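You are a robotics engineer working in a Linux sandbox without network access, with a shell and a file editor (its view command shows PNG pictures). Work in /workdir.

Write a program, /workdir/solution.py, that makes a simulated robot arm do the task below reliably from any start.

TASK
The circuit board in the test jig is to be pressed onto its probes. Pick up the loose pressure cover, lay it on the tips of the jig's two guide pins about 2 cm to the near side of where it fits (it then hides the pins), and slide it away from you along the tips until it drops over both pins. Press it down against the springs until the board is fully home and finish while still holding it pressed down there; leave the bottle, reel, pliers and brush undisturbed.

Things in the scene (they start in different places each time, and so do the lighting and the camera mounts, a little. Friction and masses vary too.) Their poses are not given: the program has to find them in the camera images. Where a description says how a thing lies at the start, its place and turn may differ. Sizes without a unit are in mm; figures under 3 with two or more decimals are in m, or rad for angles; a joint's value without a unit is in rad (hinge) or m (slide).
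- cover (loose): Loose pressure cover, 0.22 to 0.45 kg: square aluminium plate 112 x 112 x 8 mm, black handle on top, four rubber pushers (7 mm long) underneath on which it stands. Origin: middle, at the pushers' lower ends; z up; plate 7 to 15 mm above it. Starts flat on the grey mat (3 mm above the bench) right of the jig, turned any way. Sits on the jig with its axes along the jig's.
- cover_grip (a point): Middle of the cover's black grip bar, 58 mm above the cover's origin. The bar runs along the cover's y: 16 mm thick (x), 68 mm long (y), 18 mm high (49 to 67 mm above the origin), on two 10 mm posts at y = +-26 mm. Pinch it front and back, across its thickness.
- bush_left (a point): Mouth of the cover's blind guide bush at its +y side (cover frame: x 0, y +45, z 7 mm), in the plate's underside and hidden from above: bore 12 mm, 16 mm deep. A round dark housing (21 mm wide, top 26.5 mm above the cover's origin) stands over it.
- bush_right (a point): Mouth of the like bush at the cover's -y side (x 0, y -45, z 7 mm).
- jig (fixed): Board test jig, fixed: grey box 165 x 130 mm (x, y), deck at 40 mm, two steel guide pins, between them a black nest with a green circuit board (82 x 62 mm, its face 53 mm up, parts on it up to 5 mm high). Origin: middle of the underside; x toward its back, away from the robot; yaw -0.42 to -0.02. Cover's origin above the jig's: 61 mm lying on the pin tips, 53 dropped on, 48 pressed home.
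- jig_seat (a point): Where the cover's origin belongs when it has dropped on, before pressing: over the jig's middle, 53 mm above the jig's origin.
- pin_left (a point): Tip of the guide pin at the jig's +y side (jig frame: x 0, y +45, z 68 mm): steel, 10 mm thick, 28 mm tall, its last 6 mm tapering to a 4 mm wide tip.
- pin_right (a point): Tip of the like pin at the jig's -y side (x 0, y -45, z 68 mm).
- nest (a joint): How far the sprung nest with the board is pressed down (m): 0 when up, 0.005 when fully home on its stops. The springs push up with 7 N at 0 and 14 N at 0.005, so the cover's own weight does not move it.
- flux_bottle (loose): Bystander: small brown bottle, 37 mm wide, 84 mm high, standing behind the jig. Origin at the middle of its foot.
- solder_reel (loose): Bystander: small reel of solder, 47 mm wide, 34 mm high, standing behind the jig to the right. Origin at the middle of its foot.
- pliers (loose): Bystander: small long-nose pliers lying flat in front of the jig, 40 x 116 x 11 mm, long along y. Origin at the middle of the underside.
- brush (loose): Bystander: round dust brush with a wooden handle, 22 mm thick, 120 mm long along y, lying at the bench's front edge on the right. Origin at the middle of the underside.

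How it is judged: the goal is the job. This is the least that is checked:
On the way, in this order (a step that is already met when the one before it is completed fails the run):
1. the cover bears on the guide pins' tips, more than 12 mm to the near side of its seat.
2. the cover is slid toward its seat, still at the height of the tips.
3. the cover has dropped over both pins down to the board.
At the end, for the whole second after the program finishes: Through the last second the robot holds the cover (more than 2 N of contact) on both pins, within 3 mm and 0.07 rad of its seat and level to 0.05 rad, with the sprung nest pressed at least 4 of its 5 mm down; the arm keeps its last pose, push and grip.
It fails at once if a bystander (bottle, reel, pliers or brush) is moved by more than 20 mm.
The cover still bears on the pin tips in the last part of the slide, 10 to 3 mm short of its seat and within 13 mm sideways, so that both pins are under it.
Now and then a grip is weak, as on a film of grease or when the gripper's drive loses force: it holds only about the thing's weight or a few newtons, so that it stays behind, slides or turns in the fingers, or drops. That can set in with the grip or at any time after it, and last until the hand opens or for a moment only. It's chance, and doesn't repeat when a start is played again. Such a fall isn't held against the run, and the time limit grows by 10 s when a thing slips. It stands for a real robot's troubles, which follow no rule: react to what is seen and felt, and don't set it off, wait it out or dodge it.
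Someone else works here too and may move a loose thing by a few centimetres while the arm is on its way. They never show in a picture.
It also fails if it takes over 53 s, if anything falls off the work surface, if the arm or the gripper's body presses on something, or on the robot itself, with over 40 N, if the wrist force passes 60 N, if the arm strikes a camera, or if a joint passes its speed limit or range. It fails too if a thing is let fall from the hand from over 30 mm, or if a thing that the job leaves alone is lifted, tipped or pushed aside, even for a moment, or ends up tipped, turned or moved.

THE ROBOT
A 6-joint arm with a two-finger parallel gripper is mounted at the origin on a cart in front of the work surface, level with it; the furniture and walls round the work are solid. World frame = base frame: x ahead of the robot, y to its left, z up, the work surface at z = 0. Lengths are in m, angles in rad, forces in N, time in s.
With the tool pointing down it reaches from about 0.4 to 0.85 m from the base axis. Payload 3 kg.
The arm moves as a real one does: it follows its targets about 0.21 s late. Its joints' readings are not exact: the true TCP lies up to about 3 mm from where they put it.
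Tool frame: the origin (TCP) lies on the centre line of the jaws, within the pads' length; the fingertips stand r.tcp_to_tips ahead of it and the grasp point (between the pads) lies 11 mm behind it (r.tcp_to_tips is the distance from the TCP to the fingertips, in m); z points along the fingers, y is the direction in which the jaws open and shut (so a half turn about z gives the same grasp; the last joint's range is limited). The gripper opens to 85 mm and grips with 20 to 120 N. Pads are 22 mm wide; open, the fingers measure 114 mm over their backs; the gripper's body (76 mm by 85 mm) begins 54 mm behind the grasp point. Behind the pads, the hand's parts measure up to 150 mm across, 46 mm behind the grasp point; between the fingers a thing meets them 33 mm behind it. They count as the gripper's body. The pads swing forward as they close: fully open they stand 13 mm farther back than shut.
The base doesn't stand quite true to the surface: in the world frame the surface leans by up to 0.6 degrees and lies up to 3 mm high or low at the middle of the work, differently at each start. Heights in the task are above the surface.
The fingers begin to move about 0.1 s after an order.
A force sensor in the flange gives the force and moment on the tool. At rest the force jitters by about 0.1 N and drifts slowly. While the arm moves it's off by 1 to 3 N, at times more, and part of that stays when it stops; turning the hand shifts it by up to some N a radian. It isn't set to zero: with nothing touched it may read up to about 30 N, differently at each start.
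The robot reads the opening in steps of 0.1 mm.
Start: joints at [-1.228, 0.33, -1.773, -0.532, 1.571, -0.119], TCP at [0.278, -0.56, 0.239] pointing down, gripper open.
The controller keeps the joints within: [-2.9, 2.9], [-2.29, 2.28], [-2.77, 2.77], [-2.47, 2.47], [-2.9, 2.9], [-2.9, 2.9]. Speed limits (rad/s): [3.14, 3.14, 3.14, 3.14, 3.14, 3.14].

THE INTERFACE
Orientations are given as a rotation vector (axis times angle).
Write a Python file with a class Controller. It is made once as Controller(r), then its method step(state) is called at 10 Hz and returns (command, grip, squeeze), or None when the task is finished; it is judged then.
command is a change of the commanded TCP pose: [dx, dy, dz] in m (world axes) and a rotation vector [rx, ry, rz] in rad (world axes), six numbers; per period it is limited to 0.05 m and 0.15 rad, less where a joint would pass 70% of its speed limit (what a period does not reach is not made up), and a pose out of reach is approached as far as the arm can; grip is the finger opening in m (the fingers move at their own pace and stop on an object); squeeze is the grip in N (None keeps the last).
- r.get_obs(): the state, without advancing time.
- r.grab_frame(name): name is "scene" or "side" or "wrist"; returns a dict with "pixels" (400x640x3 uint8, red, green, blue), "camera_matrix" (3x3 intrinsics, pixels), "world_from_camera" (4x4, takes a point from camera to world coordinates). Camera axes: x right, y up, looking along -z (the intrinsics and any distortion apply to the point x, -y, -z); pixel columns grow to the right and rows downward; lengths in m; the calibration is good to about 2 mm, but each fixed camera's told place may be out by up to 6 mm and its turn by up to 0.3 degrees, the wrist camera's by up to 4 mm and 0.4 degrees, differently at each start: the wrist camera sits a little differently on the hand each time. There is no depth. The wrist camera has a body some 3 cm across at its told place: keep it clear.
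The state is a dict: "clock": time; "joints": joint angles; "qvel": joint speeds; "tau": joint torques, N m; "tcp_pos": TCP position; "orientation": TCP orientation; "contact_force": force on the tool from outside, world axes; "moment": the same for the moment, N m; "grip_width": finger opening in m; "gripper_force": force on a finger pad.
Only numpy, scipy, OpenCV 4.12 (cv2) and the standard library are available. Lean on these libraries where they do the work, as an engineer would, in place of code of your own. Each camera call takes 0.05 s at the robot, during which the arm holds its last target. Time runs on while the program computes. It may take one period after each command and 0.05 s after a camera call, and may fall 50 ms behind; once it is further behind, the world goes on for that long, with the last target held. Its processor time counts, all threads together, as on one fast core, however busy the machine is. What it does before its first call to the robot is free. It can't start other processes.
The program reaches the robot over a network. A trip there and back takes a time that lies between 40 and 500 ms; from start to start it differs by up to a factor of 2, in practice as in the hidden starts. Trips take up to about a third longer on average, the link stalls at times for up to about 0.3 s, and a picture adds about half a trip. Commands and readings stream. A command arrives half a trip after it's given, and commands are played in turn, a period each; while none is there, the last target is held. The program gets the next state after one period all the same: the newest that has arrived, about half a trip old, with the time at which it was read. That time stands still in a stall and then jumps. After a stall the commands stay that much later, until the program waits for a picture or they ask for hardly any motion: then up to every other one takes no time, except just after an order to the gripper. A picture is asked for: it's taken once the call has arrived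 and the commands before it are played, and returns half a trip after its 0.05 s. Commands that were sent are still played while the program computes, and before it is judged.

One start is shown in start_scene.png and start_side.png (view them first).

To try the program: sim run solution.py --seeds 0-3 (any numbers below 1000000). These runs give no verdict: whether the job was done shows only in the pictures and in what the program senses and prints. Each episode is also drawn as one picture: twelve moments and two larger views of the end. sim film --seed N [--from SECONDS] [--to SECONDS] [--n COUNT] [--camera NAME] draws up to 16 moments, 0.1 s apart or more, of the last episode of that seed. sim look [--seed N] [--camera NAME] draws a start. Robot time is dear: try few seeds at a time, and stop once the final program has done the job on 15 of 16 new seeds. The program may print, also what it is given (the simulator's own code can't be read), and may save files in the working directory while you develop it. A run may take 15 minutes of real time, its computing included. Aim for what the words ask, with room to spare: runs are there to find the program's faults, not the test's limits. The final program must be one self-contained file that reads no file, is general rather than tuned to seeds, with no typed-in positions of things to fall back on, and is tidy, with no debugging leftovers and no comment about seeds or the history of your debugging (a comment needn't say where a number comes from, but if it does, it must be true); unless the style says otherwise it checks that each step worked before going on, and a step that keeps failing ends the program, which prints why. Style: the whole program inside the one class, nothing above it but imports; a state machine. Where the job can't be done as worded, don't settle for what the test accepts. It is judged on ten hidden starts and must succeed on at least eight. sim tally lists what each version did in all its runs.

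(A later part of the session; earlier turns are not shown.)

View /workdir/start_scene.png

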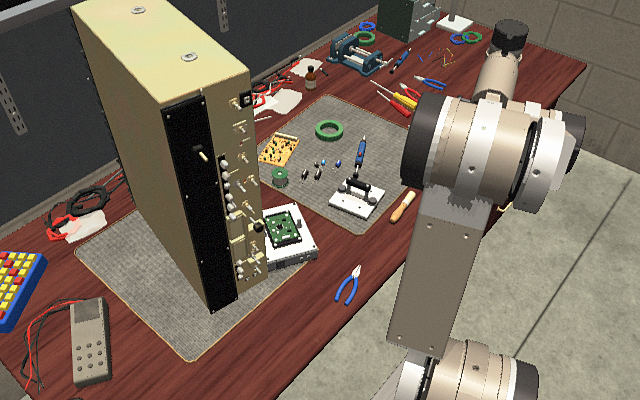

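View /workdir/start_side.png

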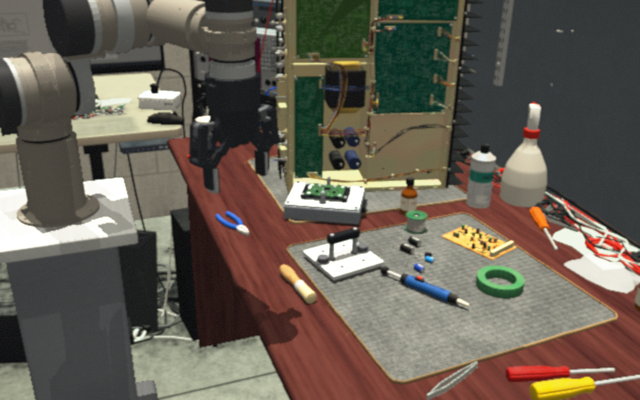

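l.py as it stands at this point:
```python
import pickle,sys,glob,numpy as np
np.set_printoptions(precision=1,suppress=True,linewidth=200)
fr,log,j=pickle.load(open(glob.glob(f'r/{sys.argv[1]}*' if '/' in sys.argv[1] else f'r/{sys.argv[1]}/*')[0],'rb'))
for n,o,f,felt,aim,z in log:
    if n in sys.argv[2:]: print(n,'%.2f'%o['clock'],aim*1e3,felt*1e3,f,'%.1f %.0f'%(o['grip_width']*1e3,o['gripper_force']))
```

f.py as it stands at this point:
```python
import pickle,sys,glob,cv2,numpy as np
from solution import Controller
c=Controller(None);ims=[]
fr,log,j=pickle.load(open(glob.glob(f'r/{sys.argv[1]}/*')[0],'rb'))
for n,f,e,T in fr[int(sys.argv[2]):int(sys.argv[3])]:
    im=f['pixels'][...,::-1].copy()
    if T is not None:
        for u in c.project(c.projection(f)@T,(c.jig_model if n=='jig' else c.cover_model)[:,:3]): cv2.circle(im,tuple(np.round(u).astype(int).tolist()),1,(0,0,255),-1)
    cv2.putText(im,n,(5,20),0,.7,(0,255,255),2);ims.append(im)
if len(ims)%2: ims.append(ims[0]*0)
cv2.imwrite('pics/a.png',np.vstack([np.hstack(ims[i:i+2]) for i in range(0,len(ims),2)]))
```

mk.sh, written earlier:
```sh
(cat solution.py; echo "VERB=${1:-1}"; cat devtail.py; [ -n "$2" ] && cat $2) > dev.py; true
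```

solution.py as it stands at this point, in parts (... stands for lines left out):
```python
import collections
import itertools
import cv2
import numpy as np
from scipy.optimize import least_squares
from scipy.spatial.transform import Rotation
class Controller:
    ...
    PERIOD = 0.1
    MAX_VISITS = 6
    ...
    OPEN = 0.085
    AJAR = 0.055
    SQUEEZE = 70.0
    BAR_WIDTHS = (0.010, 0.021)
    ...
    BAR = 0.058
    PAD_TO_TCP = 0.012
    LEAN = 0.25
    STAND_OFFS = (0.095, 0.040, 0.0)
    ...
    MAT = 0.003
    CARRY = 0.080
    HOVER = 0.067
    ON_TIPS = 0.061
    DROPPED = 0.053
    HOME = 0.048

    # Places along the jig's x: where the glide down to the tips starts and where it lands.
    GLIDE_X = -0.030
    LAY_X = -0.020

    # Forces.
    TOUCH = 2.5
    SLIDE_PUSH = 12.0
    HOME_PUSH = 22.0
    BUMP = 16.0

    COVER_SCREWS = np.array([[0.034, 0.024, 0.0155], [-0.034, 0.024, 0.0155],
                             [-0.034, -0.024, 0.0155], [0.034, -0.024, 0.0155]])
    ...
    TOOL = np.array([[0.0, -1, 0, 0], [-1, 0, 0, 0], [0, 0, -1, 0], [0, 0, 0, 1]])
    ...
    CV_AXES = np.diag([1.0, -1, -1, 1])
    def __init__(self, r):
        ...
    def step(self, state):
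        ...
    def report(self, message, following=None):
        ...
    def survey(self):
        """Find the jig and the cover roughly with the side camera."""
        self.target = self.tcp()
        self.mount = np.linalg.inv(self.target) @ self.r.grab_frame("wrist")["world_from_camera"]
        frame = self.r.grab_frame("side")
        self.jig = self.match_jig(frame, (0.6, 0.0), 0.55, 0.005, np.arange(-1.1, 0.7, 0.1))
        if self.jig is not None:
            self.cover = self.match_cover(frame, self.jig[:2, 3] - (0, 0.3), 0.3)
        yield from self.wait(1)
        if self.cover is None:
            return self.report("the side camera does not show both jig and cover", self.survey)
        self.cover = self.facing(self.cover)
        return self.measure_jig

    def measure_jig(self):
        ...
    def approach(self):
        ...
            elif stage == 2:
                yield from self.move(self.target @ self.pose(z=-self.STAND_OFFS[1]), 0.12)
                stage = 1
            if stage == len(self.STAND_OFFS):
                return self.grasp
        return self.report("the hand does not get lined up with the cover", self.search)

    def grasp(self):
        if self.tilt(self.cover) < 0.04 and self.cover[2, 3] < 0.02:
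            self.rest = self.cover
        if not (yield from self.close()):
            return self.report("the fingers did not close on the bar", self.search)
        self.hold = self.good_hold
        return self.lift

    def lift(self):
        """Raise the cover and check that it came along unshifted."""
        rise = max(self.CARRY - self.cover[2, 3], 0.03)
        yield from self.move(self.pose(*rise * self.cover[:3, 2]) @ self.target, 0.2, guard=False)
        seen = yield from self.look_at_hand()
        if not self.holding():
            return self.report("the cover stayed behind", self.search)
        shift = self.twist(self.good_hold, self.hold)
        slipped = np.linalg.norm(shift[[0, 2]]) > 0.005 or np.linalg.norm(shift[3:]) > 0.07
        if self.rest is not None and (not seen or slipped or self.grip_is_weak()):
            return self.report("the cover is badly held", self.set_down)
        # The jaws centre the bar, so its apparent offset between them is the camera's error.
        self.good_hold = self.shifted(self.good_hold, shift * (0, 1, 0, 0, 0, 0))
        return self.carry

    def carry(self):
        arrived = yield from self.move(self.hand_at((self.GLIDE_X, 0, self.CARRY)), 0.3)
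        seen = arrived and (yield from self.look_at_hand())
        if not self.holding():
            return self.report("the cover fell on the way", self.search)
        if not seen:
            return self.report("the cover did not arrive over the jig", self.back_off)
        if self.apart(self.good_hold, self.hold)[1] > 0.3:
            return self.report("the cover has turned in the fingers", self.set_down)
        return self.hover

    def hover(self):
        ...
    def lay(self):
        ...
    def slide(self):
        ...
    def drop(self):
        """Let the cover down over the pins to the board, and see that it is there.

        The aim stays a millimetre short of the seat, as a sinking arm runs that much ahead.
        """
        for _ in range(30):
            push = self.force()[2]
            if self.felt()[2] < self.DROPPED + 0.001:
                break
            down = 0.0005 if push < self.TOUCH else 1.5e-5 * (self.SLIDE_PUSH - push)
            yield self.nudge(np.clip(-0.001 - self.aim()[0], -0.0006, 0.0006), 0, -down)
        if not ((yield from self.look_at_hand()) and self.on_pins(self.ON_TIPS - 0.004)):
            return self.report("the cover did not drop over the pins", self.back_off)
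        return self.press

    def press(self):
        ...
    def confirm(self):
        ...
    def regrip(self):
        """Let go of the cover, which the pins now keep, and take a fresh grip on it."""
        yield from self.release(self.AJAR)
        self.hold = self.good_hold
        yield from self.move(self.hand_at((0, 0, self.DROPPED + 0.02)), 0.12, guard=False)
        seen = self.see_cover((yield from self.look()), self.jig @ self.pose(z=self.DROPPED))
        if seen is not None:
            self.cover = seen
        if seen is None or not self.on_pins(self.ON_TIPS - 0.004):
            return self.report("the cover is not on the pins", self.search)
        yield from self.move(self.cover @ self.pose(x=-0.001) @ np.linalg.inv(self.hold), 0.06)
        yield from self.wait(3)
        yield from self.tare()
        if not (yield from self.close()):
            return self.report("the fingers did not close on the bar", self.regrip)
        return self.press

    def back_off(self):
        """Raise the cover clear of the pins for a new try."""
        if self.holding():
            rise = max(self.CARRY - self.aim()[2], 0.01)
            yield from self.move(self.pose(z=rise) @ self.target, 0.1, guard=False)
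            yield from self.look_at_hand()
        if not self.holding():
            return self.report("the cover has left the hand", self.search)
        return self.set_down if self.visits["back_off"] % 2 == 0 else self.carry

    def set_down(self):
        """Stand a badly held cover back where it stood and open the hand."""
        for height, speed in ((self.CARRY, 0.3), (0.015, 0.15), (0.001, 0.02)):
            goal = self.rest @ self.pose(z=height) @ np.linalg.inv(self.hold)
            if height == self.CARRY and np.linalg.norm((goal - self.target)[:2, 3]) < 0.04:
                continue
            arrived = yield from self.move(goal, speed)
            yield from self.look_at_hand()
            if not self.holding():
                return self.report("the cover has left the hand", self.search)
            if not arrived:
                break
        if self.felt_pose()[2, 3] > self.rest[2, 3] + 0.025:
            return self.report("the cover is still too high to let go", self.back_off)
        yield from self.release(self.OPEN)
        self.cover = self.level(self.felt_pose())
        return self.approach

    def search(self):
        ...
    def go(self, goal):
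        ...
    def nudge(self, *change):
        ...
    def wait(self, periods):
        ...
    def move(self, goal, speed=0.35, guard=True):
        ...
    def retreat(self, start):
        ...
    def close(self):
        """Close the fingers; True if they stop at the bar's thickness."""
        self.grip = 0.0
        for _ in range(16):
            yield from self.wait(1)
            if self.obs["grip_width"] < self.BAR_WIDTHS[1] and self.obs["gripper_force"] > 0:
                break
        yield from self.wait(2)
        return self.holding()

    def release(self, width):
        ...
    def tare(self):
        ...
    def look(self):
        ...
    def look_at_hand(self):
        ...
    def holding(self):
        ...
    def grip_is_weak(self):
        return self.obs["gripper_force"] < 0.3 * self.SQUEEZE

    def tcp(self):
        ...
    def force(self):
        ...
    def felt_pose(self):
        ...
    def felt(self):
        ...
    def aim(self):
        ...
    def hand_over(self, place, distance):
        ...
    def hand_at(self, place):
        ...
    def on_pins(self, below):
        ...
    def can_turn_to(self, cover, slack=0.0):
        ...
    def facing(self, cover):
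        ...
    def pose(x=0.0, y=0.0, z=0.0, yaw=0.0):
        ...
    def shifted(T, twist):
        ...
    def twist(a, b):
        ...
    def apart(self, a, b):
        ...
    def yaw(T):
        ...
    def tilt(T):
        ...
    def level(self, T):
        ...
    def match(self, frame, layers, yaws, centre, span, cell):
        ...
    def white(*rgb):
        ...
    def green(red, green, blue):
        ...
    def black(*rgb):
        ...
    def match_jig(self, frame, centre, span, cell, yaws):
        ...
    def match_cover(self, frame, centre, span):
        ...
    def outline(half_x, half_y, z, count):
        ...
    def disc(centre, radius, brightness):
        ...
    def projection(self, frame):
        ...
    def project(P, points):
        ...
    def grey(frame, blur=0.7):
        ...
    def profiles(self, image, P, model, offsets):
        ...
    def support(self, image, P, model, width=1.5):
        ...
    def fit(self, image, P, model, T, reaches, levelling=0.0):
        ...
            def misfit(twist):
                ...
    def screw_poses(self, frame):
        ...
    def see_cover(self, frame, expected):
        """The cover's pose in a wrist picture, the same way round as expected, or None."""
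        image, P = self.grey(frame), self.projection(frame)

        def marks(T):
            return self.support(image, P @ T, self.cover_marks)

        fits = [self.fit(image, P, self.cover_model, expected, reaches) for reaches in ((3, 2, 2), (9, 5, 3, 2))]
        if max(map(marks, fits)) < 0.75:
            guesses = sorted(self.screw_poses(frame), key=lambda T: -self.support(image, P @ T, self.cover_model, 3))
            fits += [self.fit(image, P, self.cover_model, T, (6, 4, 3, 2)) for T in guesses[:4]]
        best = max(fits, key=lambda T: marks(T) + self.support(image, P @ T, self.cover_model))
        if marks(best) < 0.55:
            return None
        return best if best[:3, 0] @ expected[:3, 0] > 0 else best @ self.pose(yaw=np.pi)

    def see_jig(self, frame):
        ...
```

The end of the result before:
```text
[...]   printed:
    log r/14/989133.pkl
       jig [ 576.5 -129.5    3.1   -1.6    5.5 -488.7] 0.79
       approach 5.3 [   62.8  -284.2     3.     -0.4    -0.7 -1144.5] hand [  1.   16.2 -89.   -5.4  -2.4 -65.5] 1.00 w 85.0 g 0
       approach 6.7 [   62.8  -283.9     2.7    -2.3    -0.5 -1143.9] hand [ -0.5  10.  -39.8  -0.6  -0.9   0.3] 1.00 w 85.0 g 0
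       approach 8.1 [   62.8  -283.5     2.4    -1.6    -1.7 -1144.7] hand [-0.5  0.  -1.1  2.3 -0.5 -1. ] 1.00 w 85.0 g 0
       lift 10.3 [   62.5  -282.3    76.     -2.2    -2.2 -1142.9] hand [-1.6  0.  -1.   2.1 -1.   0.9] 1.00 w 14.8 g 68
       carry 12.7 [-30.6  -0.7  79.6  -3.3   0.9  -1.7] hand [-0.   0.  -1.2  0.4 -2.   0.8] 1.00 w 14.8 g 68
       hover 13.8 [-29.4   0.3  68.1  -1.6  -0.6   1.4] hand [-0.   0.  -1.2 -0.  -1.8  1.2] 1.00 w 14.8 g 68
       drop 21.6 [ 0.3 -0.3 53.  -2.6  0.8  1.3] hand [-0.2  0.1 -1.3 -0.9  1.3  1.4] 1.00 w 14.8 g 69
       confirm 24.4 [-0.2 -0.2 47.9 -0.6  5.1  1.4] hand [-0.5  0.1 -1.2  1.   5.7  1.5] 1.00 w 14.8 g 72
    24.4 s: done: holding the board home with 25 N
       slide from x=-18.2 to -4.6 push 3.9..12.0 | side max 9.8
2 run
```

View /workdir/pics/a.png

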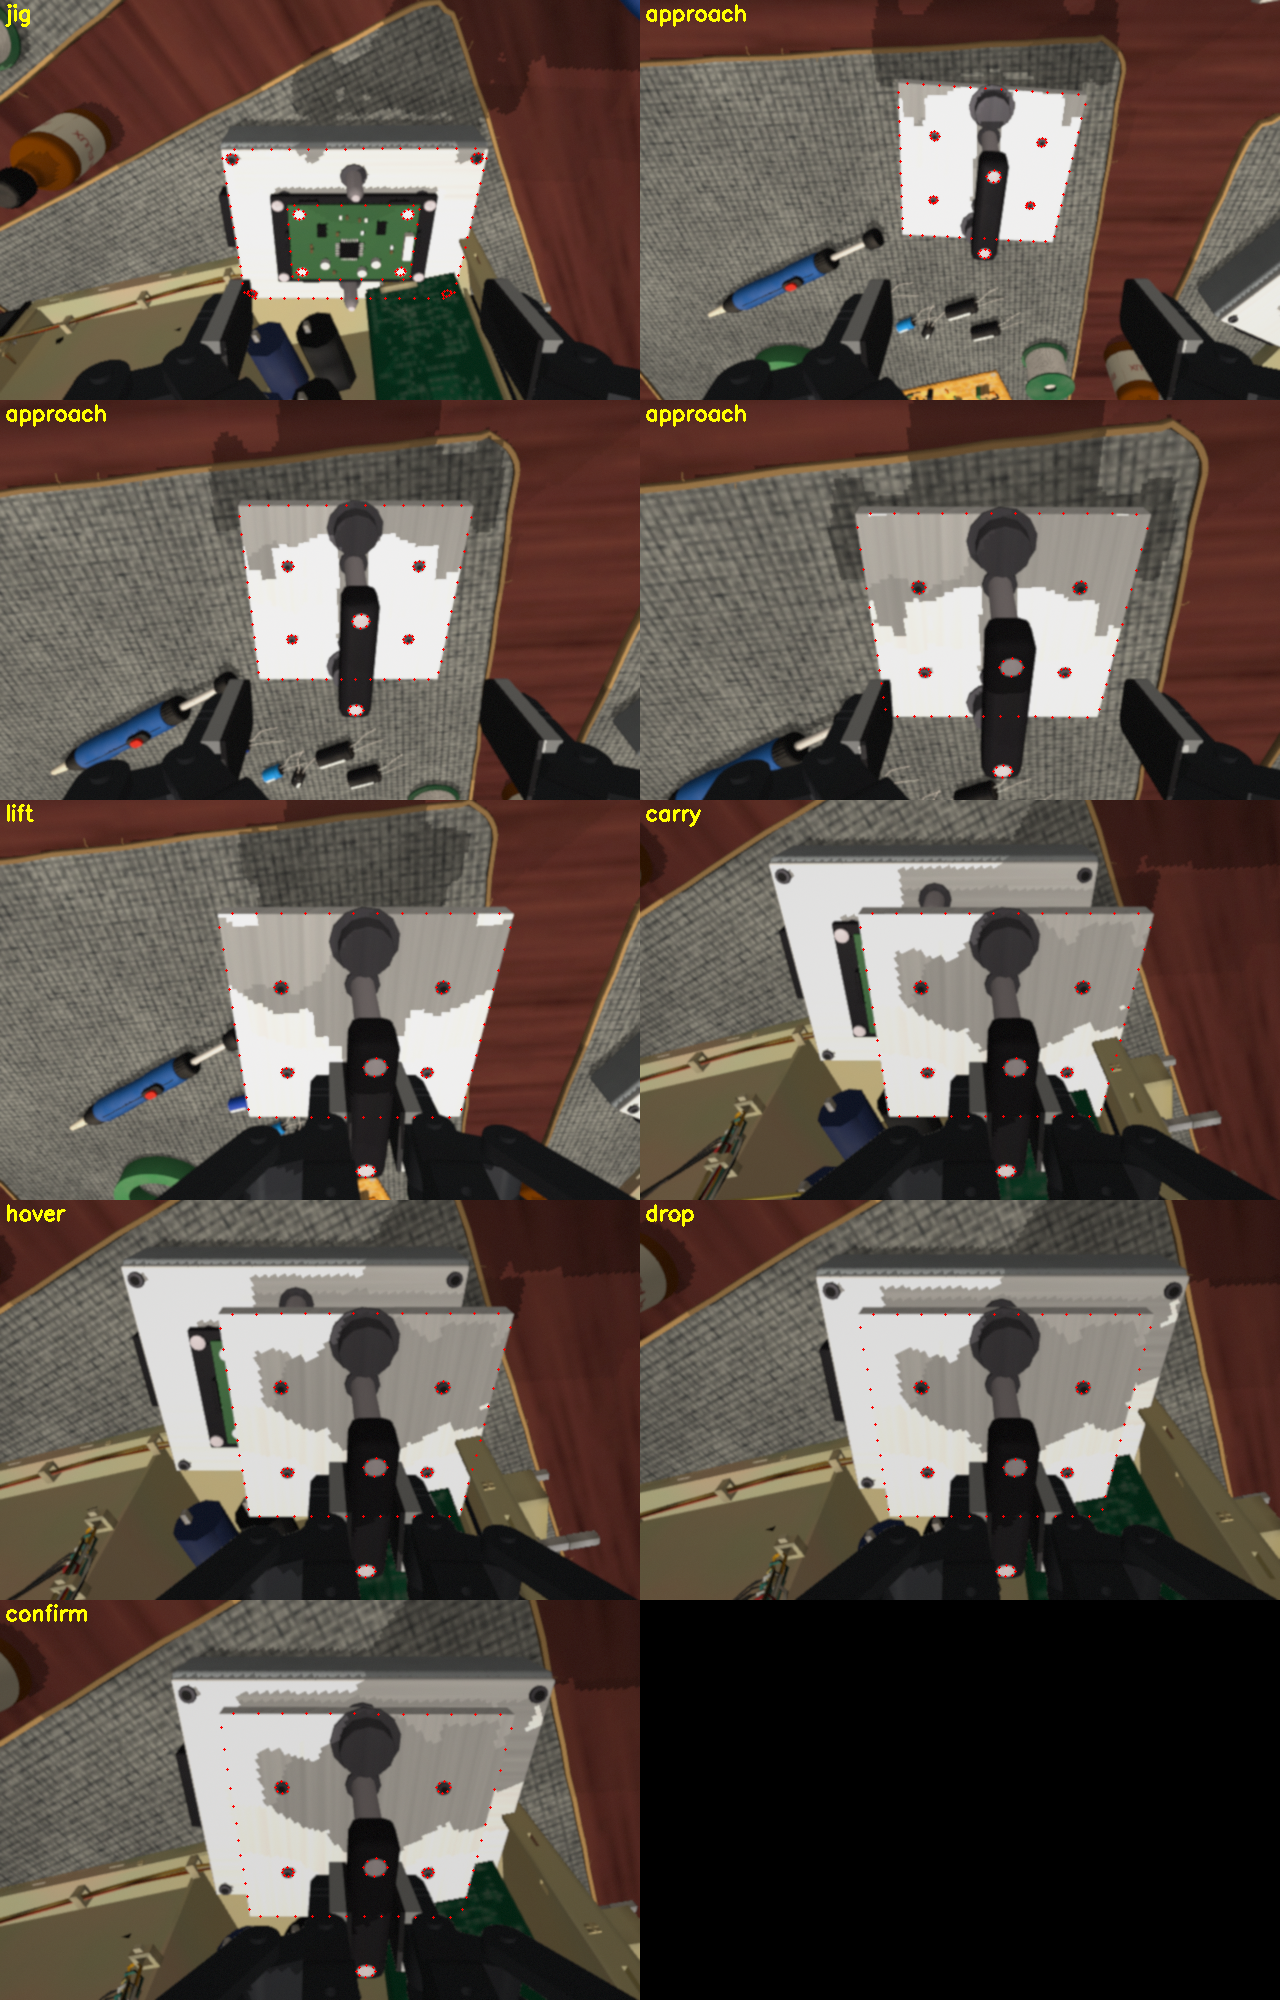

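```bash
cd /workdir; python3 - <<'E'
s=open('solution.py').read()
def rep(a,b,n=1):
    global s
    assert s.count(a)==n,a
    s=s.replace(a,b)
rep("0.3 * self.SQUEEZE","0.8 * self.SQUEEZE")
rep('''True if they stop at the bar's thickness."""''','''True if they stop at the bar's thickness and squeeze it firmly."""''')
rep('''        yield from self.wait(2)
        return self.holding()
''','''        yield from self.wait(2)
        return self.holding() and not self.grip_is_weak()
''')
rep("the fingers did not close on the bar","the fingers have no firm grip on the bar",2)
open('solution.py','w').write(s)
E
cat > inj.py <<'E'
    def inject(s,n,out):
        if not hasattr(s,'k'): s.k=0; s.mode=None
        if n=='approach' and s.mode is None:
            s.mode='drop' if s.jig[0,3]>.55 and s.jig[1,3]>-.14 else ['weak','miss','late'][int(s.fn.split('/')[1])%3]; print('mode',s.mode)
        if s.mode=='drop' and s.k==0 and n=='carry' and np.hypot(*(s.aim()[:2]-[-.03,0]))<.012: s.k=1
        if s.mode=='late' and s.k==0 and n=='slide' and s.aim()[0]>-.014: s.k=1
        if s.mode=='miss' and s.k==0 and n=='lift': s.k=10; s.j0=s.jig; s.jig=s.jig@s.pose(y=-.007)
        if s.mode=='miss' and n=='back_off': s.jig=s.j0
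        if 0<s.k<4: s.k+=1; return out[0],.024,out[2]
        return out
    def grip_is_weak(s):
        if s.mode=='weak' and s.k==0 and s.running.__name__=='lift': s.k=10; return True
        return super().grip_is_weak()
E
sh mk.sh 1 inj.py && sim run dev.py --seeds 12 | grep -v drawn;  sim run dev.py --seeds 14-16 | grep -v drawn
```

```text
seed 12: ran (35.13 s, 0.27 s of it while the program computed)
  peaks (forces smoothed over 0.04 s; joint_speed as a share of its limit): {'wrist_N': 27.6, 'joint_speed': 0.42}
  printed:
    log r/16/837325.pkl
       jig [ 567.7 -126.4    0.7   -3.6   -7.1 -567.7] 0.78
    mode drop
       approach 5.4 [  76.1 -275.3    3.3    3.4    5.1 1109.9] hand [  9.8  15.5 -90.1  -1.6   1.8 -46. ] 1.00 w 85.0 g 0
       approach 7.0 [  75.9 -275.2    2.9    3.4    4.  1110. ] hand [  0.2  10.6 -39.9   0.9  -1.2  -0.1] 1.00 w 85.0 g 0
       approach 8.3 [  75.8 -275.2    2.6    1.5    5.1 1110.5] hand [-0.   0.5 -1.1  0.3  1.7  0.6] 1.00 w 85.0 g 0
       lift 10.6 [  75.7 -275.2   77.3    4.5    4.1 1109. ] hand [-0.1  0.4 -0.9  1.2 -0.6 -0.9] 0.96 w 14.8 g 68
       carry 13.0 [ -14.6  -27.    57.4 -180.2  -41.8   80.4] hand [  14.1  -26.8  -26.  -180.   -40.    78. ] 0.81 w 0.0 g 0
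    13.0 s: the cover fell on the way
       search 14.7 [  -3.7  -21.8   57.8 -155.6   -4.    31.9] hand [  26.7  -13.1  -55.2 -153.    -5.6   30.8] 1.00 w 85.0 g 0
       approach 15.8 [  -3.3  -21.6   57.9 -158.2   -3.    31.3] hand [  0.1  25.2 -91.6  -3.2   0.3   2.9] 1.00 w 85.0 g 0
       approach 17.4 [  -3.6  -21.4   57.7 -159.1   -2.8   32.4] hand [ -0.5  10.6 -39.7   0.3   0.1   1. ] 1.00 w 85.0 g 0
       approach 18.7 [  -3.8  -21.4   57.7 -159.6   -3.3   32.2] hand [-0.3  0.4 -0.7  0.6 -0.5 -0.2] 1.00 w 85.0 g 0
       lift 20.7 [  -4.1  -16.6   86.3 -159.6   -2.4   30.8] hand [-0.1  0.4 -0.8  0.6 -0.3 -1.6] 0.96 w 14.8 g 68
       carry 21.6 [-29.3   0.5  81.   -4.5   1.    0.5] hand [ 0.1  0.4 -0.7  1.2  0.  -0.9] 0.96 w 14.8 g 68
       hover 22.8 [-29.7  -0.2  67.7  -1.1  -2.2   0.1] hand [ 0.1  0.4 -0.8  0.8 -2.  -1.1] 0.96 w 14.8 g 68
       drop 30.4 [-0.3 -0.1 52.6 -1.   0.7 -0.5] hand [-0.2  0.4 -0.7  1.   2.5 -1.6] 0.96 w 14.8 g 69
       confirm 33.8 [ 0.3  0.  47.9 -3.   3.3 -0.1] hand [-0.6  0.3 -0.7 -1.9 10.1 -1.3] 0.96 w 14.8 g 72
    33.8 s: done: holding the board home with 26 N
       slide from x=-18.9 to -5.5 push 2.5..11.8 | side max 14.3
1 run
seed 14: ran (41.89 s, 0.11 s of it while the program computed)
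  peaks (forces smoothed over 0.04 s; joint_speed as a share of its limit): {'wrist_N': 22.97, 'joint_speed': 0.31}
  printed:
    log r/18/954712.pkl
       jig [ 491.3 -162.    -1.6   -1.8   -2.4 -295.4] 0.75
    mode weak
       approach 4.6 [  85.1 -229.1    3.3    0.1   -0.8  428.2] hand [  5.   36.1 -93.2  -2.   -1.8 133.2] 1.00 w 85.0 g 0
       approach 6.3 [  84.9 -229.     3.2   -1.2   -0.5  428.3] hand [ -0.2  10.5 -39.6   0.    0.5   0.4] 1.00 w 85.0 g 0
       approach 7.6 [  84.8 -228.9    3.2   -2.5    2.   429.2] hand [ 0.   0.6 -0.9  0.9  2.2  0.5] 1.00 w 85.0 g 0
       lift 9.8 [  83.4 -229.2   80.3   -0.8   -2.8  426.8] hand [-1.2  0.6 -0.8  1.  -3.4 -0.6] 0.97 w 14.9 g 68
    9.8 s: the cover is badly held
       set_down 11.2 [  85.1 -229.    19.    -4.2    2.8  429.4] hand [-1.2  0.7 -0.9  0.7 -2.1  0.2] 1.00 w 14.9 g 68
       set_down 13.1 [  84.9 -229.     4.7   -4.1    2.1  429.2] hand [-1.2  0.7 -0.9  1.1 -2.9 -0. ] 1.00 w 14.9 g 68
       approach 14.7 [  85.2 -229.5    3.3    0.3   -0.5  429.1] hand [  0.   22.  -92.   -2.3  -3.9  -1.3] 1.00 w 85.0 g 0
       approach 16.4 [  85.1 -229.3    3.3   -1.4    1.1  430.1] hand [ -0.1  10.5 -39.5  -0.1   1.9   0.9] 1.00 w 85.0 g 0
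       approach 17.8 [  85.  -229.2    3.1   -1.5    1.   429.4] hand [-0.2  0.5 -0.8  0.8  0.3 -0.5] 1.00 w 85.0 g 0
    18.7 s: the fingers have no firm grip on the bar
       search 20.8 [  84.3 -230.1    3.4   -0.4   -0.6  428.9] hand [  -1.1   28.  -111.2    1.4   -2.3   -1.1] 1.00 w 85.0 g 0
       approach 21.7 [  84.3 -230.     3.4   -0.8   -0.3  429.1] hand [  0.8  25.5 -94.1   3.2  -0.4  -0.9] 1.00 w 85.0 g 0
       approach 23.2 [  84.1 -229.8    3.3   -2.7    0.5  429.7] hand [ -0.1  10.6 -39.7  -0.3   1.    0.7] 1.00 w 85.0 g 0
       approach 24.5 [  84.  -229.6    3.1   -0.4   -1.1  429.1] hand [-0.1  0.7 -0.9  3.1 -2.  -0.6] 1.00 w 85.0 g 0
       lift 26.8 [  82.8 -229.8   80.2   -0.3   -1.7  429.8] hand [-1.2  0.6 -0.9  2.2 -2.5  0.2] 0.97 w 14.9 g 68
       carry 29.1 [-29.6  -0.7  80.6  -3.4   0.8   0.7] hand [-0.   0.7 -1.1  0.5 -2.1  0.2] 0.98 w 14.9 g 68
       hover 30.3 [-29.8   0.3  67.8  -0.7  -1.7   0.3] hand [ 0.   0.7 -1.   1.1 -4.1  0.7] 0.98 w 14.9 g 68
       drop 38.1 [ 0.3 -0.5 52.4 -4.7 -2.7  0.6] hand [-0.1  0.7 -1.3 -2.3 -1.9  1.1] 0.97 w 14.9 g 69
       confirm 40.5 [-0.2 -0.3 47.7 -2.9 -0.4 -0.3] hand [-0.3  0.8 -1.4 -0.9 -0.8  0.2] 0.97 w 14.9 g 72
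    40.5 s: done: holding the board home with 25 N
       slide from x=-18.4 to -5.2 push 4.0..12.4 | side max 8.5
seed 15: ran (42.65 s, 0.23 s of it while the program computed)
  peaks (forces smoothed over 0.04 s; joint_speed as a share of its limit): {'wrist_N': 21.39, 'joint_speed': 0.43}
  printed:
    log r/17/361656.pkl
       jig [ 623.9 -110.8   -0.7    4.    -1.8 -322. ] 0.68
    mode drop
       approach 5.9 [ -47.6 -299.1    2.8   15.    11.8 1504.5] hand [ 20.7  23.4 -94.6  17.4  -4.1   5.2] 1.00 w 85.0 g 0
       approach 7.6 [ -47.5 -298.7    2.2   14.1   10.3 1502.5] hand [  1.   10.1 -40.4  -0.3  -1.1  -2.1] 1.00 w 85.0 g 0
       approach 9.0 [ -47.2 -298.6    2.    12.2    8.9 1502.2] hand [-0.   0.  -0.9 -0.8 -0.1 -0.5] 1.00 w 85.0 g 0
       lift 11.3 [ -46.3 -295.9   80.7   13.6    8.5 1500.5] hand [ 3.2 -0.1 -1.1 -0.9 -0.6 -2.3] 1.00 w 14.8 g 68
       carry 13.9 [ -36.3  -18.1   50.9  -10.9 -262.5  143.7] hand [  -7.6  -16.6  -32.7  -10.6 -260.7  141.1] 0.93 w 0.0 g 0
    13.9 s: the cover fell on the way
       search 15.5 [ -36.1  -18.2   51.4  -10.4 -262.5  144.5] hand [  -5.8  -10.   -62.9  -10.8 -263.9  142.1] 1.00 w 85.0 g 0
       approach 16.7 [ -36.8  -17.7   52.5   -7.1 -263.2  145.4] hand [ -1.5  24.6 -91.2   4.7  -3.3   1.8] 1.00 w 85.0 g 0
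       approach 18.2 [ -36.9  -17.8   52.1   -7.  -262.5  145.3] hand [ -0.    9.5 -39.7  -0.8   0.2   0.1] 1.00 w 85.0 g 0
       approach 19.5 [ -37.   -17.8   51.9   -7.8 -262.9  145.1] hand [-0.4  0.3 -0.9  0.3 -0.4 -0. ] 1.00 w 85.0 g 0
    20.4 s: the fingers have no firm grip on the bar
       search 22.2 [ -36.3  -17.9   52.5   -9.2 -264.3  142.7] hand [ -0.   17.  -66.7  -0.2  -1.4  -2.8] 1.00 w 85.0 g 0
       approach 23.2 [ -36.1  -17.8   52.6   -6.9 -266.3  142. ] hand [ -0.   23.9 -92.2   3.2  -2.3  -0.8] 1.00 w 85.0 g 0
       approach 24.7 [ -36.3  -17.7   52.4   -6.6 -264.8  143.1] hand [ -0.   10.  -39.5   0.9   0.8   1. ] 1.00 w 85.0 g 0
       approach 26.1 [ -36.4  -17.9   52.    -8.5 -264.5  142.9] hand [-0.5  0.3 -1.  -0.7  0.4  0.2] 1.00 w 85.0 g 0
       lift 28.0 [ -43.8  -16.9   80.6   -9.4 -263.   142.7] hand [-0.2  0.3 -1.1 -1.5  1.7  0.1] 1.00 w 14.8 g 69
       carry 29.1 [-31.6  -2.7  78.9  -1.8   1.6   0.2] hand [ 0.   0.2 -1.1 -2.7  2.2  0.7] 0.75 w 14.8 g 69
       hover 30.3 [-29.3  -0.5  68.2  -1.5  -1.3  -0.2] hand [ 0.1  0.2 -1.  -1.8  1.7  0.4] 0.71 w 14.8 g 69
       drop 38.5 [-0.2 -0.  52.6  2.7 -1.3 -1. ] hand [-0.2  0.4 -1.1  1.1  2.6  0.1] 0.98 w 14.8 g 70
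       confirm 41.3 [ 0.   0.1 47.7  4.9  0.7 -0.6] hand [-0.4  0.6 -1.2  3.3  5.9  0.6] 0.98 w 14.8 g 72
    41.3 s: done: holding the board home with 23 N
       slide from x=-17.9 to -5.0 push 2.9..12.3 | side max 10.1
seed 16: ran (38.86 s, 0.12 s of it while the program computed)
  peaks (forces smoothed over 0.04 s; joint_speed as a share of its limit): {'wrist_N': 26.49, 'joint_speed': 0.32}; upsets: ['cover was moved 20 mm at 1.5 s']
  printed:
    log r/19/356011.pkl
       jig [ 509.8 -114.7    3.    -2.     5.1 -405.5] 0.85
    mode miss
       approach 5.2 [ 133.6 -275.     4.     1.8   -2.3 -827.4] hand [  7.8  40.6 -88.5  -2.9  -0.4 -56.6] 1.00 w 85.0 g 0
       approach 6.8 [ 133.8 -274.8    3.7    4.5   -3.6 -826.9] hand [ -0.2  10.3 -39.7   4.   -0.1   0.3] 1.00 w 85.0 g 0
       approach 8.2 [ 133.9 -274.7    3.5    4.4   -4.1 -826.3] hand [-0.5  0.4 -0.9  2.6  0.1  0.7] 1.00 w 85.0 g 0
       lift 10.5 [ 132.9 -267.8   75.4    2.9    0.1 -826.8] hand [ 0.1  0.1 -0.9 -1.   0.6 -0.1] 1.00 w 14.8 g 69
       carry 12.9 [-28.7  -0.3  81.4  -0.8  -0.3   0.7] hand [-0.   0.1 -0.9 -1.1  3.7  1.5] 0.99 w 14.8 g 69
       hover 14.1 [-29.9   0.1  67.7  -0.5  -0.7   0.9] hand [-0.   0.1 -1.  -0.9  3.   0.8] 0.99 w 14.8 g 69
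       drop 24.2 [ 3.2 -0.  60.9 -1.  -6.   0.2] hand [ 0.   0.3 -1.1 -0.3  1.2  1.4] 1.00 w 14.8 g 70
    24.2 s: the cover did not drop over the pins
       back_off 25.4 [-1.6 -6.9 80.1 -1.4  1.  -0.4] hand [-0.   0.1 -1.  -1.   3.2  0.8] 1.00 w 14.8 g 69
       carry 26.3 [-29.2  -0.6  80.7  -1.6  -0.2   0. ] hand [ 0.   0.  -0.9 -1.   2.8  0.7] 1.00 w 14.8 g 69
       hover 27.5 [-29.8  -0.2  67.7  -0.8   0.5  -0.4] hand [ 0.   0.2 -0.9 -0.2  3.5  0.1] 0.99 w 14.8 g 69
       drop 35.1 [ 0.5 -0.1 52.9 -0.6  0.5 -0. ] hand [-0.2  0.3 -1.1 -0.2  6.1  0.7] 0.99 w 14.8 g 70
       confirm 37.5 [-0.2  0.  47.9  0.8  2.  -3. ] hand [-0.4  0.4 -1.   1.1  6.4 -2.3] 0.99 w 14.8 g 73
    37.5 s: done: holding the board home with 27 N
       slide from x=-18.6 to -4.9 push 3.1..12.6 | side max 11.8
3 run
```

```bash
cd /workdir; python3 l.py 18 grasp | cut -c1-12,50-; echo; python3 l.py 17 grasp| cut -c1-12,50-; python3 f.py 17 0 1; cp pics/a.png pics/b.png; python3 f.py 17 14 20; python3 -c "
import cv2,numpy as np;cv2.imwrite('pics/a.png',np.vstack([cv2.imread('pics/b.png'),cv2.imread('pics/a.png')]))"
```

View /workdir/pics/a.png

```text
grasp 7.61 [   3.9] [0. 0. 0.] 85.0 0
grasp 7.71 [   3.9] [0. 0. 0.] 85.0 0
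grasp 7.81 [   3.8] [0. 0. 0.] 78.4 0
grasp 7.90 [   3.8] [0. 0. 0.] 65.9 0
grasp 8.01 [   3.8] [0. 0. 0.] 49.8 0
grasp 8.11 [   3.8] [0. 0. 0.] 34.4 0
grasp 8.21 [   3.8] [0. 0. 0.] 18.4 3
grasp 8.30 [   4. ] [0. 0. 0.] 14.9 68
grasp 17.77     3. ] [0. 0. 0.] 85.0 0
grasp 17.87     3. ] [0. 0. 0.] 85.0 0
grasp 17.98     3. ] [0. 0. 0.] 78.4 0
grasp 18.07     3. ] [0. 0. 0.] 64.6 0
grasp 18.17     3. ] [0. 0. 0.] 51.1 0
grasp 18.27     3. ] [0. 0. 0.] 35.6 0
grasp 18.37     3. ] [0. 0. 0.] 19.7 0
grasp 18.47     3.1] [0. 0. 0.] 14.9 68
grasp 18.57     3.1] [0. 0. 0.] 14.9 68
grasp 24.52     3.1] [0. 0. 0.] 85.0 0
grasp 24.62     3. ] [0. 0. 0.] 85.0 0
grasp 24.72     3. ] [0. 0. 0.] 79.4 0
grasp 24.82     3. ] [0. 0. 0.] 64.6 0
grasp 24.93     3. ] [0. 0. 0.] 49.8 0
grasp 25.02     3. ] [0. 0. 0.] 35.6 0
grasp 25.12     3. ] [0. 0. 0.] 18.4 1
grasp 25.23     3.1] [0. 0. 0.] 14.9 68

grasp 9.03 [   2.9] [0. 0. 0.] 85.0 0
grasp 9.14 [   2.9] [0. 0. 0.] 85.0 0
grasp 9.18 [   2.8] [0. 0. 0.] 85.0 0
grasp 9.18 [   2.8] [0. 0. 0.] 85.0 0
grasp 9.43 [   2.8] [0. 0. 0.] 52.4 0
grasp 9.55 [   2.9] [0. 0. 0.] 34.4 0
grasp 9.64 [   2.9] [0. 0. 0.] 19.7 2
grasp 9.74 [   2.9] [0. 0. 0.] 14.8 71
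grasp 19.52 7] [0. 0. 0.] 85.0 0
grasp 19.62 7] [0. 0. 0.] 85.0 0
grasp 19.71 7] [0. 0. 0.] 80.5 0
grasp 19.82 6] [0. 0. 0.] 64.6 0
grasp 19.91 6] [0. 0. 0.] 52.4 0
grasp 20.02 6] [0. 0. 0.] 35.6 0
grasp 20.12 6] [0. 0. 0.] 19.7 0
grasp 20.22 8] [0. 0. 0.] 14.8 69
grasp 20.32 8] [0. 0. 0.] 14.8 69
grasp 26.07  ] [0. 0. 0.] 85.0 0
grasp 26.18 9] [0. 0. 0.] 85.0 0
grasp 26.27 9] [0. 0. 0.] 78.4 0
grasp 26.37 9] [0. 0. 0.] 65.9 0
grasp 26.47 9] [0. 0. 0.] 51.1 0
grasp 26.57 9] [0. 0. 0.] 35.6 0
grasp 26.67 9] [0. 0. 0.] 19.7 0
grasp 26.77 1] [0. 0. 0.] 14.8 70
grasp 26.87 1] [0. 0. 0.] 14.8 70
```

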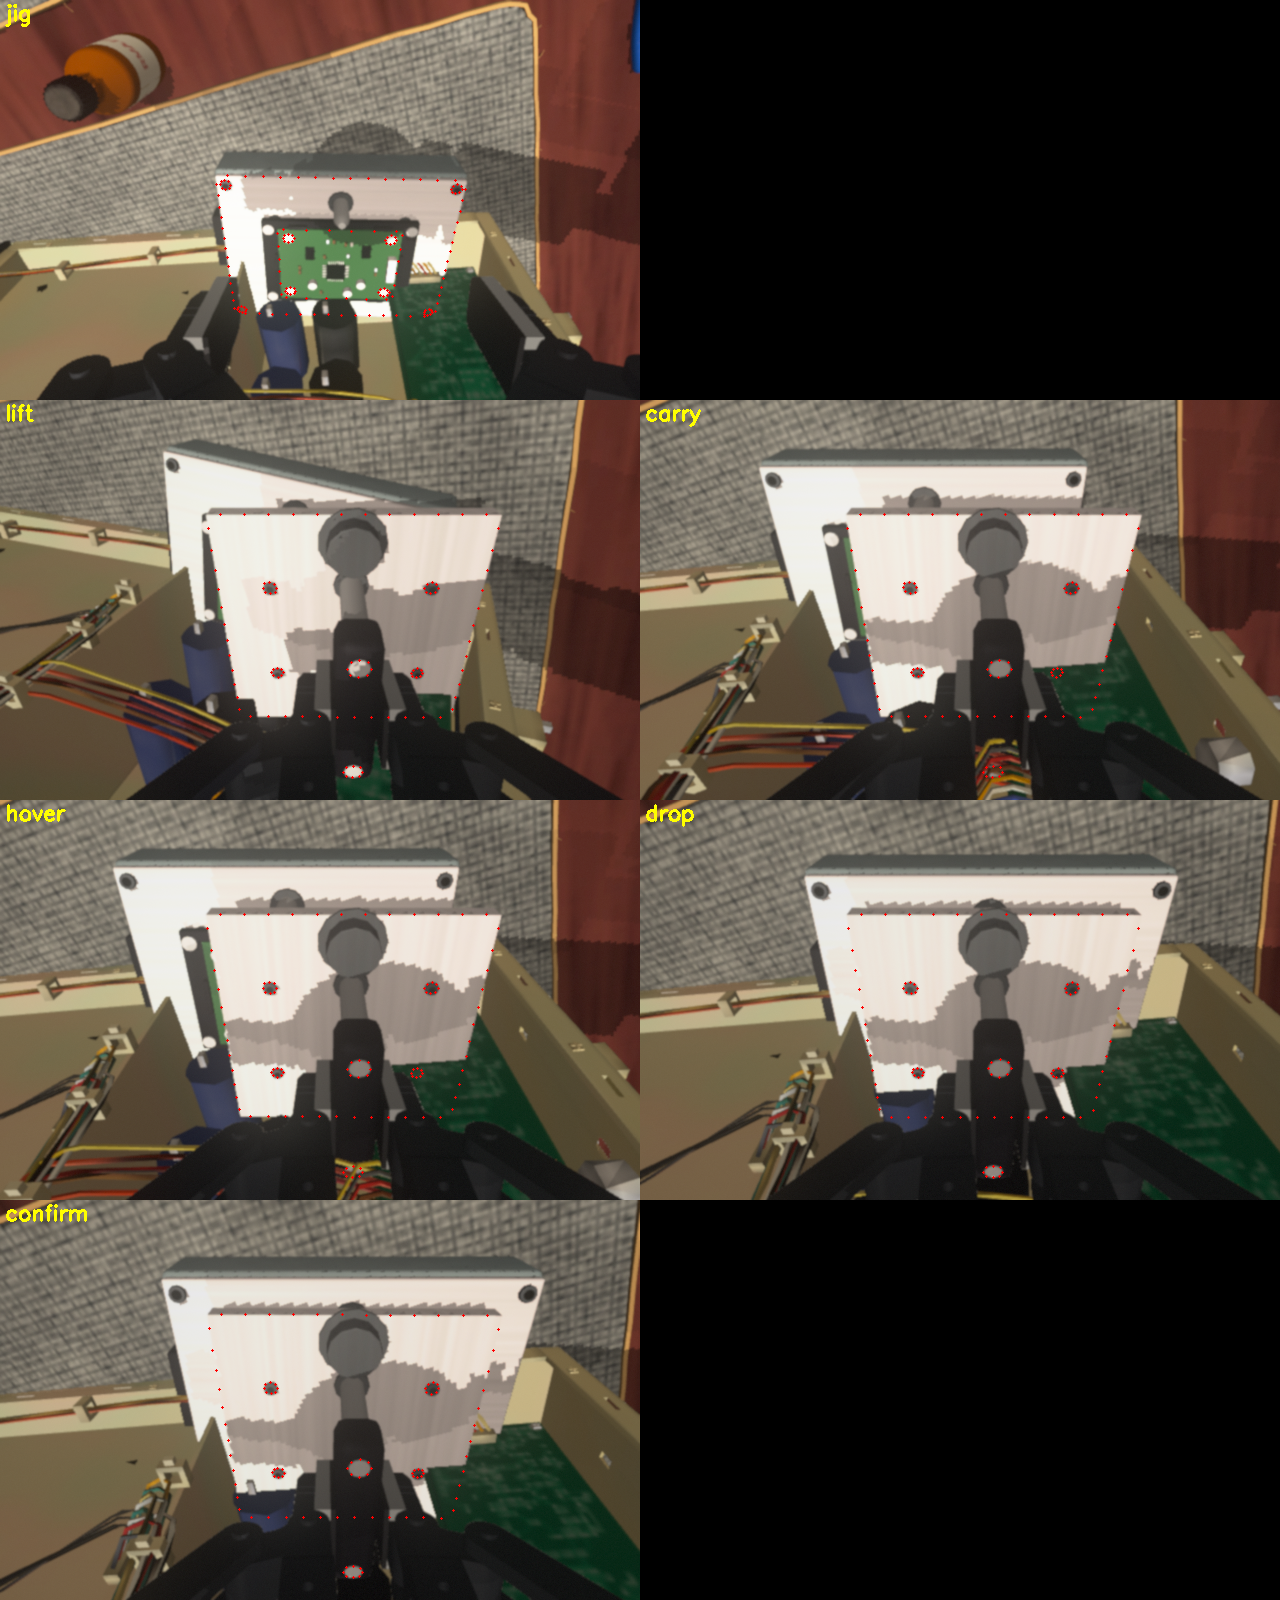

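```bash
cd /workdir; python3 - <<'E'
import pickle,glob
for i in (18,17,15,19,16):
    fr,log,j=pickle.load(open(glob.glob(f'r/{i}/*')[0],'rb'))
    for k in range(1,len(log)):
        if log[k][1]['gripper_force']>30 and log[k-1][1]['gripper_force']<=30:
            print(i,[(n[0],round(o['clock'],2),round(o['gripper_force']),round(o['grip_width']*1e3,1)) for n,o,*_ in log[k:k+7]])
E
```

```text
18 [('g', 8.3, 68, 14.9), ('l', 8.4, 68, 14.9), ('l', 8.5, 68, 14.9), ('l', 8.61, 68, 14.9), ('l', 8.71, 68, 14.9), ('l', 8.81, 68, 14.9), ('l', 8.9, 68, 14.9)]
18 [('g', 18.47, 68, 14.9), ('g', 18.57, 68, 14.9), ('s', 18.68, 24, 15.6), ('s', 18.77, 15, 15.8), ('s', 18.87, 0, 20.5), ('s', 18.98, 0, 36.5), ('s', 19.07, 0, 51.4)]
18 [('g', 25.23, 68, 14.9), ('l', 25.32, 68, 14.9), ('l', 25.38, 68, 14.9), ('l', 25.52, 68, 14.9), ('l', 25.62, 68, 14.9), ('l', 25.72, 68, 14.9), ('l', 25.82, 68, 14.9)]
17 [('g', 9.74, 71, 14.8), ('l', 9.84, 71, 14.8), ('l', 9.94, 71, 14.8), ('l', 10.03, 71, 14.8), ('l', 10.14, 71, 14.8), ('l', 10.25, 68, 14.8), ('l', 10.34, 68, 14.8)]
17 [('g', 20.22, 69, 14.8), ('g', 20.32, 69, 14.8), ('s', 20.42, 30, 15.5), ('s', 20.52, 12, 15.8), ('s', 20.62, 0, 20.5), ('s', 20.72, 0, 34.0), ('s', 20.82, 0, 48.9)]
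17 [('g', 26.77, 70, 14.8), ('g', 26.87, 70, 14.8), ('l', 26.98, 70, 14.8), ('l', 27.07, 70, 14.8), ('l', 27.17, 70, 14.8), ('l', 27.27, 69, 14.8), ('l', 27.37, 69, 14.8)]
15 [('g', 9.84, 71, 15.0), ('g', 9.94, 71, 15.0), ('l', 10.04, 71, 15.0), ('l', 10.14, 71, 15.0), ('l', 10.24, 55, 15.2), ('l', 10.34, 54, 15.2), ('l', 10.44, 53, 15.2)]
15 [('r', 29.47, 70, 15.0), ('r', 29.57, 70, 15.0), ('p', 29.67, 70, 15.0), ('p', 29.77, 70, 15.0), ('p', 29.88, 70, 15.0), ('p', 29.98, 70, 15.0), ('p', 30.07, 70, 15.0)]
19 [('g', 9.01, 69, 14.8), ('l', 9.1, 69, 14.8), ('l', 9.2, 69, 14.8), ('l', 9.31, 69, 14.8), ('l', 9.4, 69, 14.8), ('l', 9.51, 69, 14.8), ('l', 9.6, 69, 14.8)]
16 [('g', 9.02, 70, 14.8), ('g', 9.11, 70, 14.8), ('l', 9.21, 70, 14.8), ('l', 9.32, 70, 14.8), ('l', 9.42, 70, 14.8), ('l', 9.52, 70, 14.8), ('l', 9.61, 68, 14.8)]
16 [('g', 19.43, 69, 14.8), ('g', 19.52, 69, 14.8), ('l', 19.63, 69, 14.8), ('l', 19.73, 69, 14.8), ('l', 19.83, 69, 14.8), ('l', 19.93, 69, 14.8), ('l', 20.02, 68, 14.8)]
```

```bash
cd /workdir; python3 - <<'E'
s=open('solution.py').read()
def rep(a,b,n=1):
    global s
    assert s.count(a)==n,a
    s=s.replace(a,b)
rep('''        if marks(best) < 0.55:
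            return None
        return best if best[:3, 0] @ expected[:3, 0] > 0 else best @ self.pose(yaw=np.pi)
''','''        if best[:3, 0] @ expected[:3, 0] < 0:
            best = best @ self.pose(yaw=np.pi)
        # Where the cover is just as expected, it will do to see half of its marks.
        as_expected = np.all(self.apart(expected, best) < (0.003, 0.03))
        return best if marks(best) > (0.42 if as_expected else 0.6) else None
''')
rep("        self.cover = self.facing(self.cover)\n        return self.measure_jig","        self.cover = self.rest = self.facing(self.cover)\n        return self.measure_jig")
rep("if self.rest is not None and (not seen or slipped or self.grip_is_weak()):","if slipped or not seen or self.grip_is_weak():")
rep('''    # Places along the jig's x: where the glide down to the tips starts and where it lands.
    GLIDE_X = -0.030
    LAY_X = -0.020
''','''    # Places along the jig's x: where the glide down to the tips starts, where it lands, and where
    # to aim for the seat (joint friction takes a sinking hand about a millimetre ahead of its aim).
    GLIDE_X = -0.030
    LAY_X = -0.020
    SEAT_X = -0.001
''')
rep('''see that it is there.

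        The aim stays a millimetre short of the seat, as a sinking arm runs that much ahead.
        """''','''see that it is there."""''')
rep("np.clip(-0.001 - self.aim()[0]","np.clip(self.SEAT_X - self.aim()[0]")
rep("self.pose(x=-0.001)","self.pose(x=self.SEAT_X)")
rep('''        for height, speed in ((self.CARRY, 0.3), (0.015, 0.15), (0.001, 0.02)):
            goal = self.rest @ self.pose(z=height) @ np.linalg.inv(self.hold)
            if height == self.CARRY and np.linalg.norm((goal - self.target)[:2, 3]) < 0.04:
                continue
            arrived = yield from self.move(goal, speed)
''','''        legs = [(0.015, 0.15), (0.001, 0.02)]
        if np.linalg.norm(self.felt_pose()[:2, 3] - self.rest[:2, 3]) > 0.04:
            legs.insert(0, (self.CARRY, 0.3))
        for height, speed in legs:
            arrived = yield from self.move(self.rest @ self.pose(z=height) @ np.linalg.inv(self.hold), speed)
''')
rep('''    def grasp(self):
''','''    def grasp(self):
        """Pinch the bar, noting a flat place on the bench as one to put the cover back on."""
''')
rep('''    def carry(self):
''','''    def carry(self):
        """Take the cover to above the near side of the pins."""
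''')
rep('''        """Raise the cover clear of the pins for a new try."""''','''        """Raise the cover clear of the pins for a new try, every other time with a new grip."""''')
open('solution.py','w').write(s)
E
python3 -m pyflakes solution.py 2>/dev/null; awk 'length>120' solution.py; sim run solution.py --seeds 100-107 | grep -v drawn
```

```text
seed 100: ran (27.08 s, 0.15 s of it while the program computed)
  peaks (forces smoothed over 0.04 s; joint_speed as a share of its limit): {'wrist_N': 21.7, 'joint_speed': 0.43}
  printed:
    25.7 s: done: holding the board home with 23 N
seed 101: ran (23.84 s, 0.17 s of it while the program computed)
  peaks (forces smoothed over 0.04 s; joint_speed as a share of its limit): {'wrist_N': 26.62, 'joint_speed': 0.36}
  printed:
    22.5 s: done: holding the board home with 27 N
seed 102: ran (27.1 s, 0.16 s of it while the program computed)
  peaks (forces smoothed over 0.04 s; joint_speed as a share of its limit): {'wrist_N': 26.81, 'joint_speed': 0.35}; upsets: ['cover was moved 26 mm at 1.6 s']
  printed:
    25.8 s: done: holding the board home with 27 N
seed 103: ran (26.37 s, 0.12 s of it while the program computed)
  peaks (forces smoothed over 0.04 s; joint_speed as a share of its limit): {'wrist_N': 23.76, 'joint_speed': 0.41}; upsets: ['cover was moved 18 mm at 1.6 s']
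  printed:
    25.0 s: done: holding the board home with 24 N
seed 104: ran (27.09 s, 0.33 s of it while the program computed)
  peaks (forces smoothed over 0.04 s; joint_speed as a share of its limit): {'wrist_N': 22.81, 'joint_speed': 0.45}
  printed:
    25.8 s: done: holding the board home with 25 N
seed 105: ran (26.21 s, 0.17 s of it while the program computed)
  peaks (forces smoothed over 0.04 s; joint_speed as a share of its limit): {'wrist_N': 29.69, 'joint_speed': 0.33}; upsets: ['cover was moved 29 mm at 1.7 s']
  printed:
    24.9 s: done: holding the board home with 30 N
seed 106: ran (25.47 s, 0.14 s of it while the program computed)
  peaks (forces smoothed over 0.04 s; joint_speed as a share of its limit): {'wrist_N': 19.54, 'joint_speed': 0.37}
  printed:
    24.1 s: done: holding the board home with 22 N
seed 107: ran (24.47 s, 0.16 s of it while the program computed)
  peaks (forces smoothed over 0.04 s; joint_speed as a share of its limit): {'wrist_N': 23.93, 'joint_speed': 0.35}
  printed:
    23.1 s: done: holding the board home with 24 N
8 run
```

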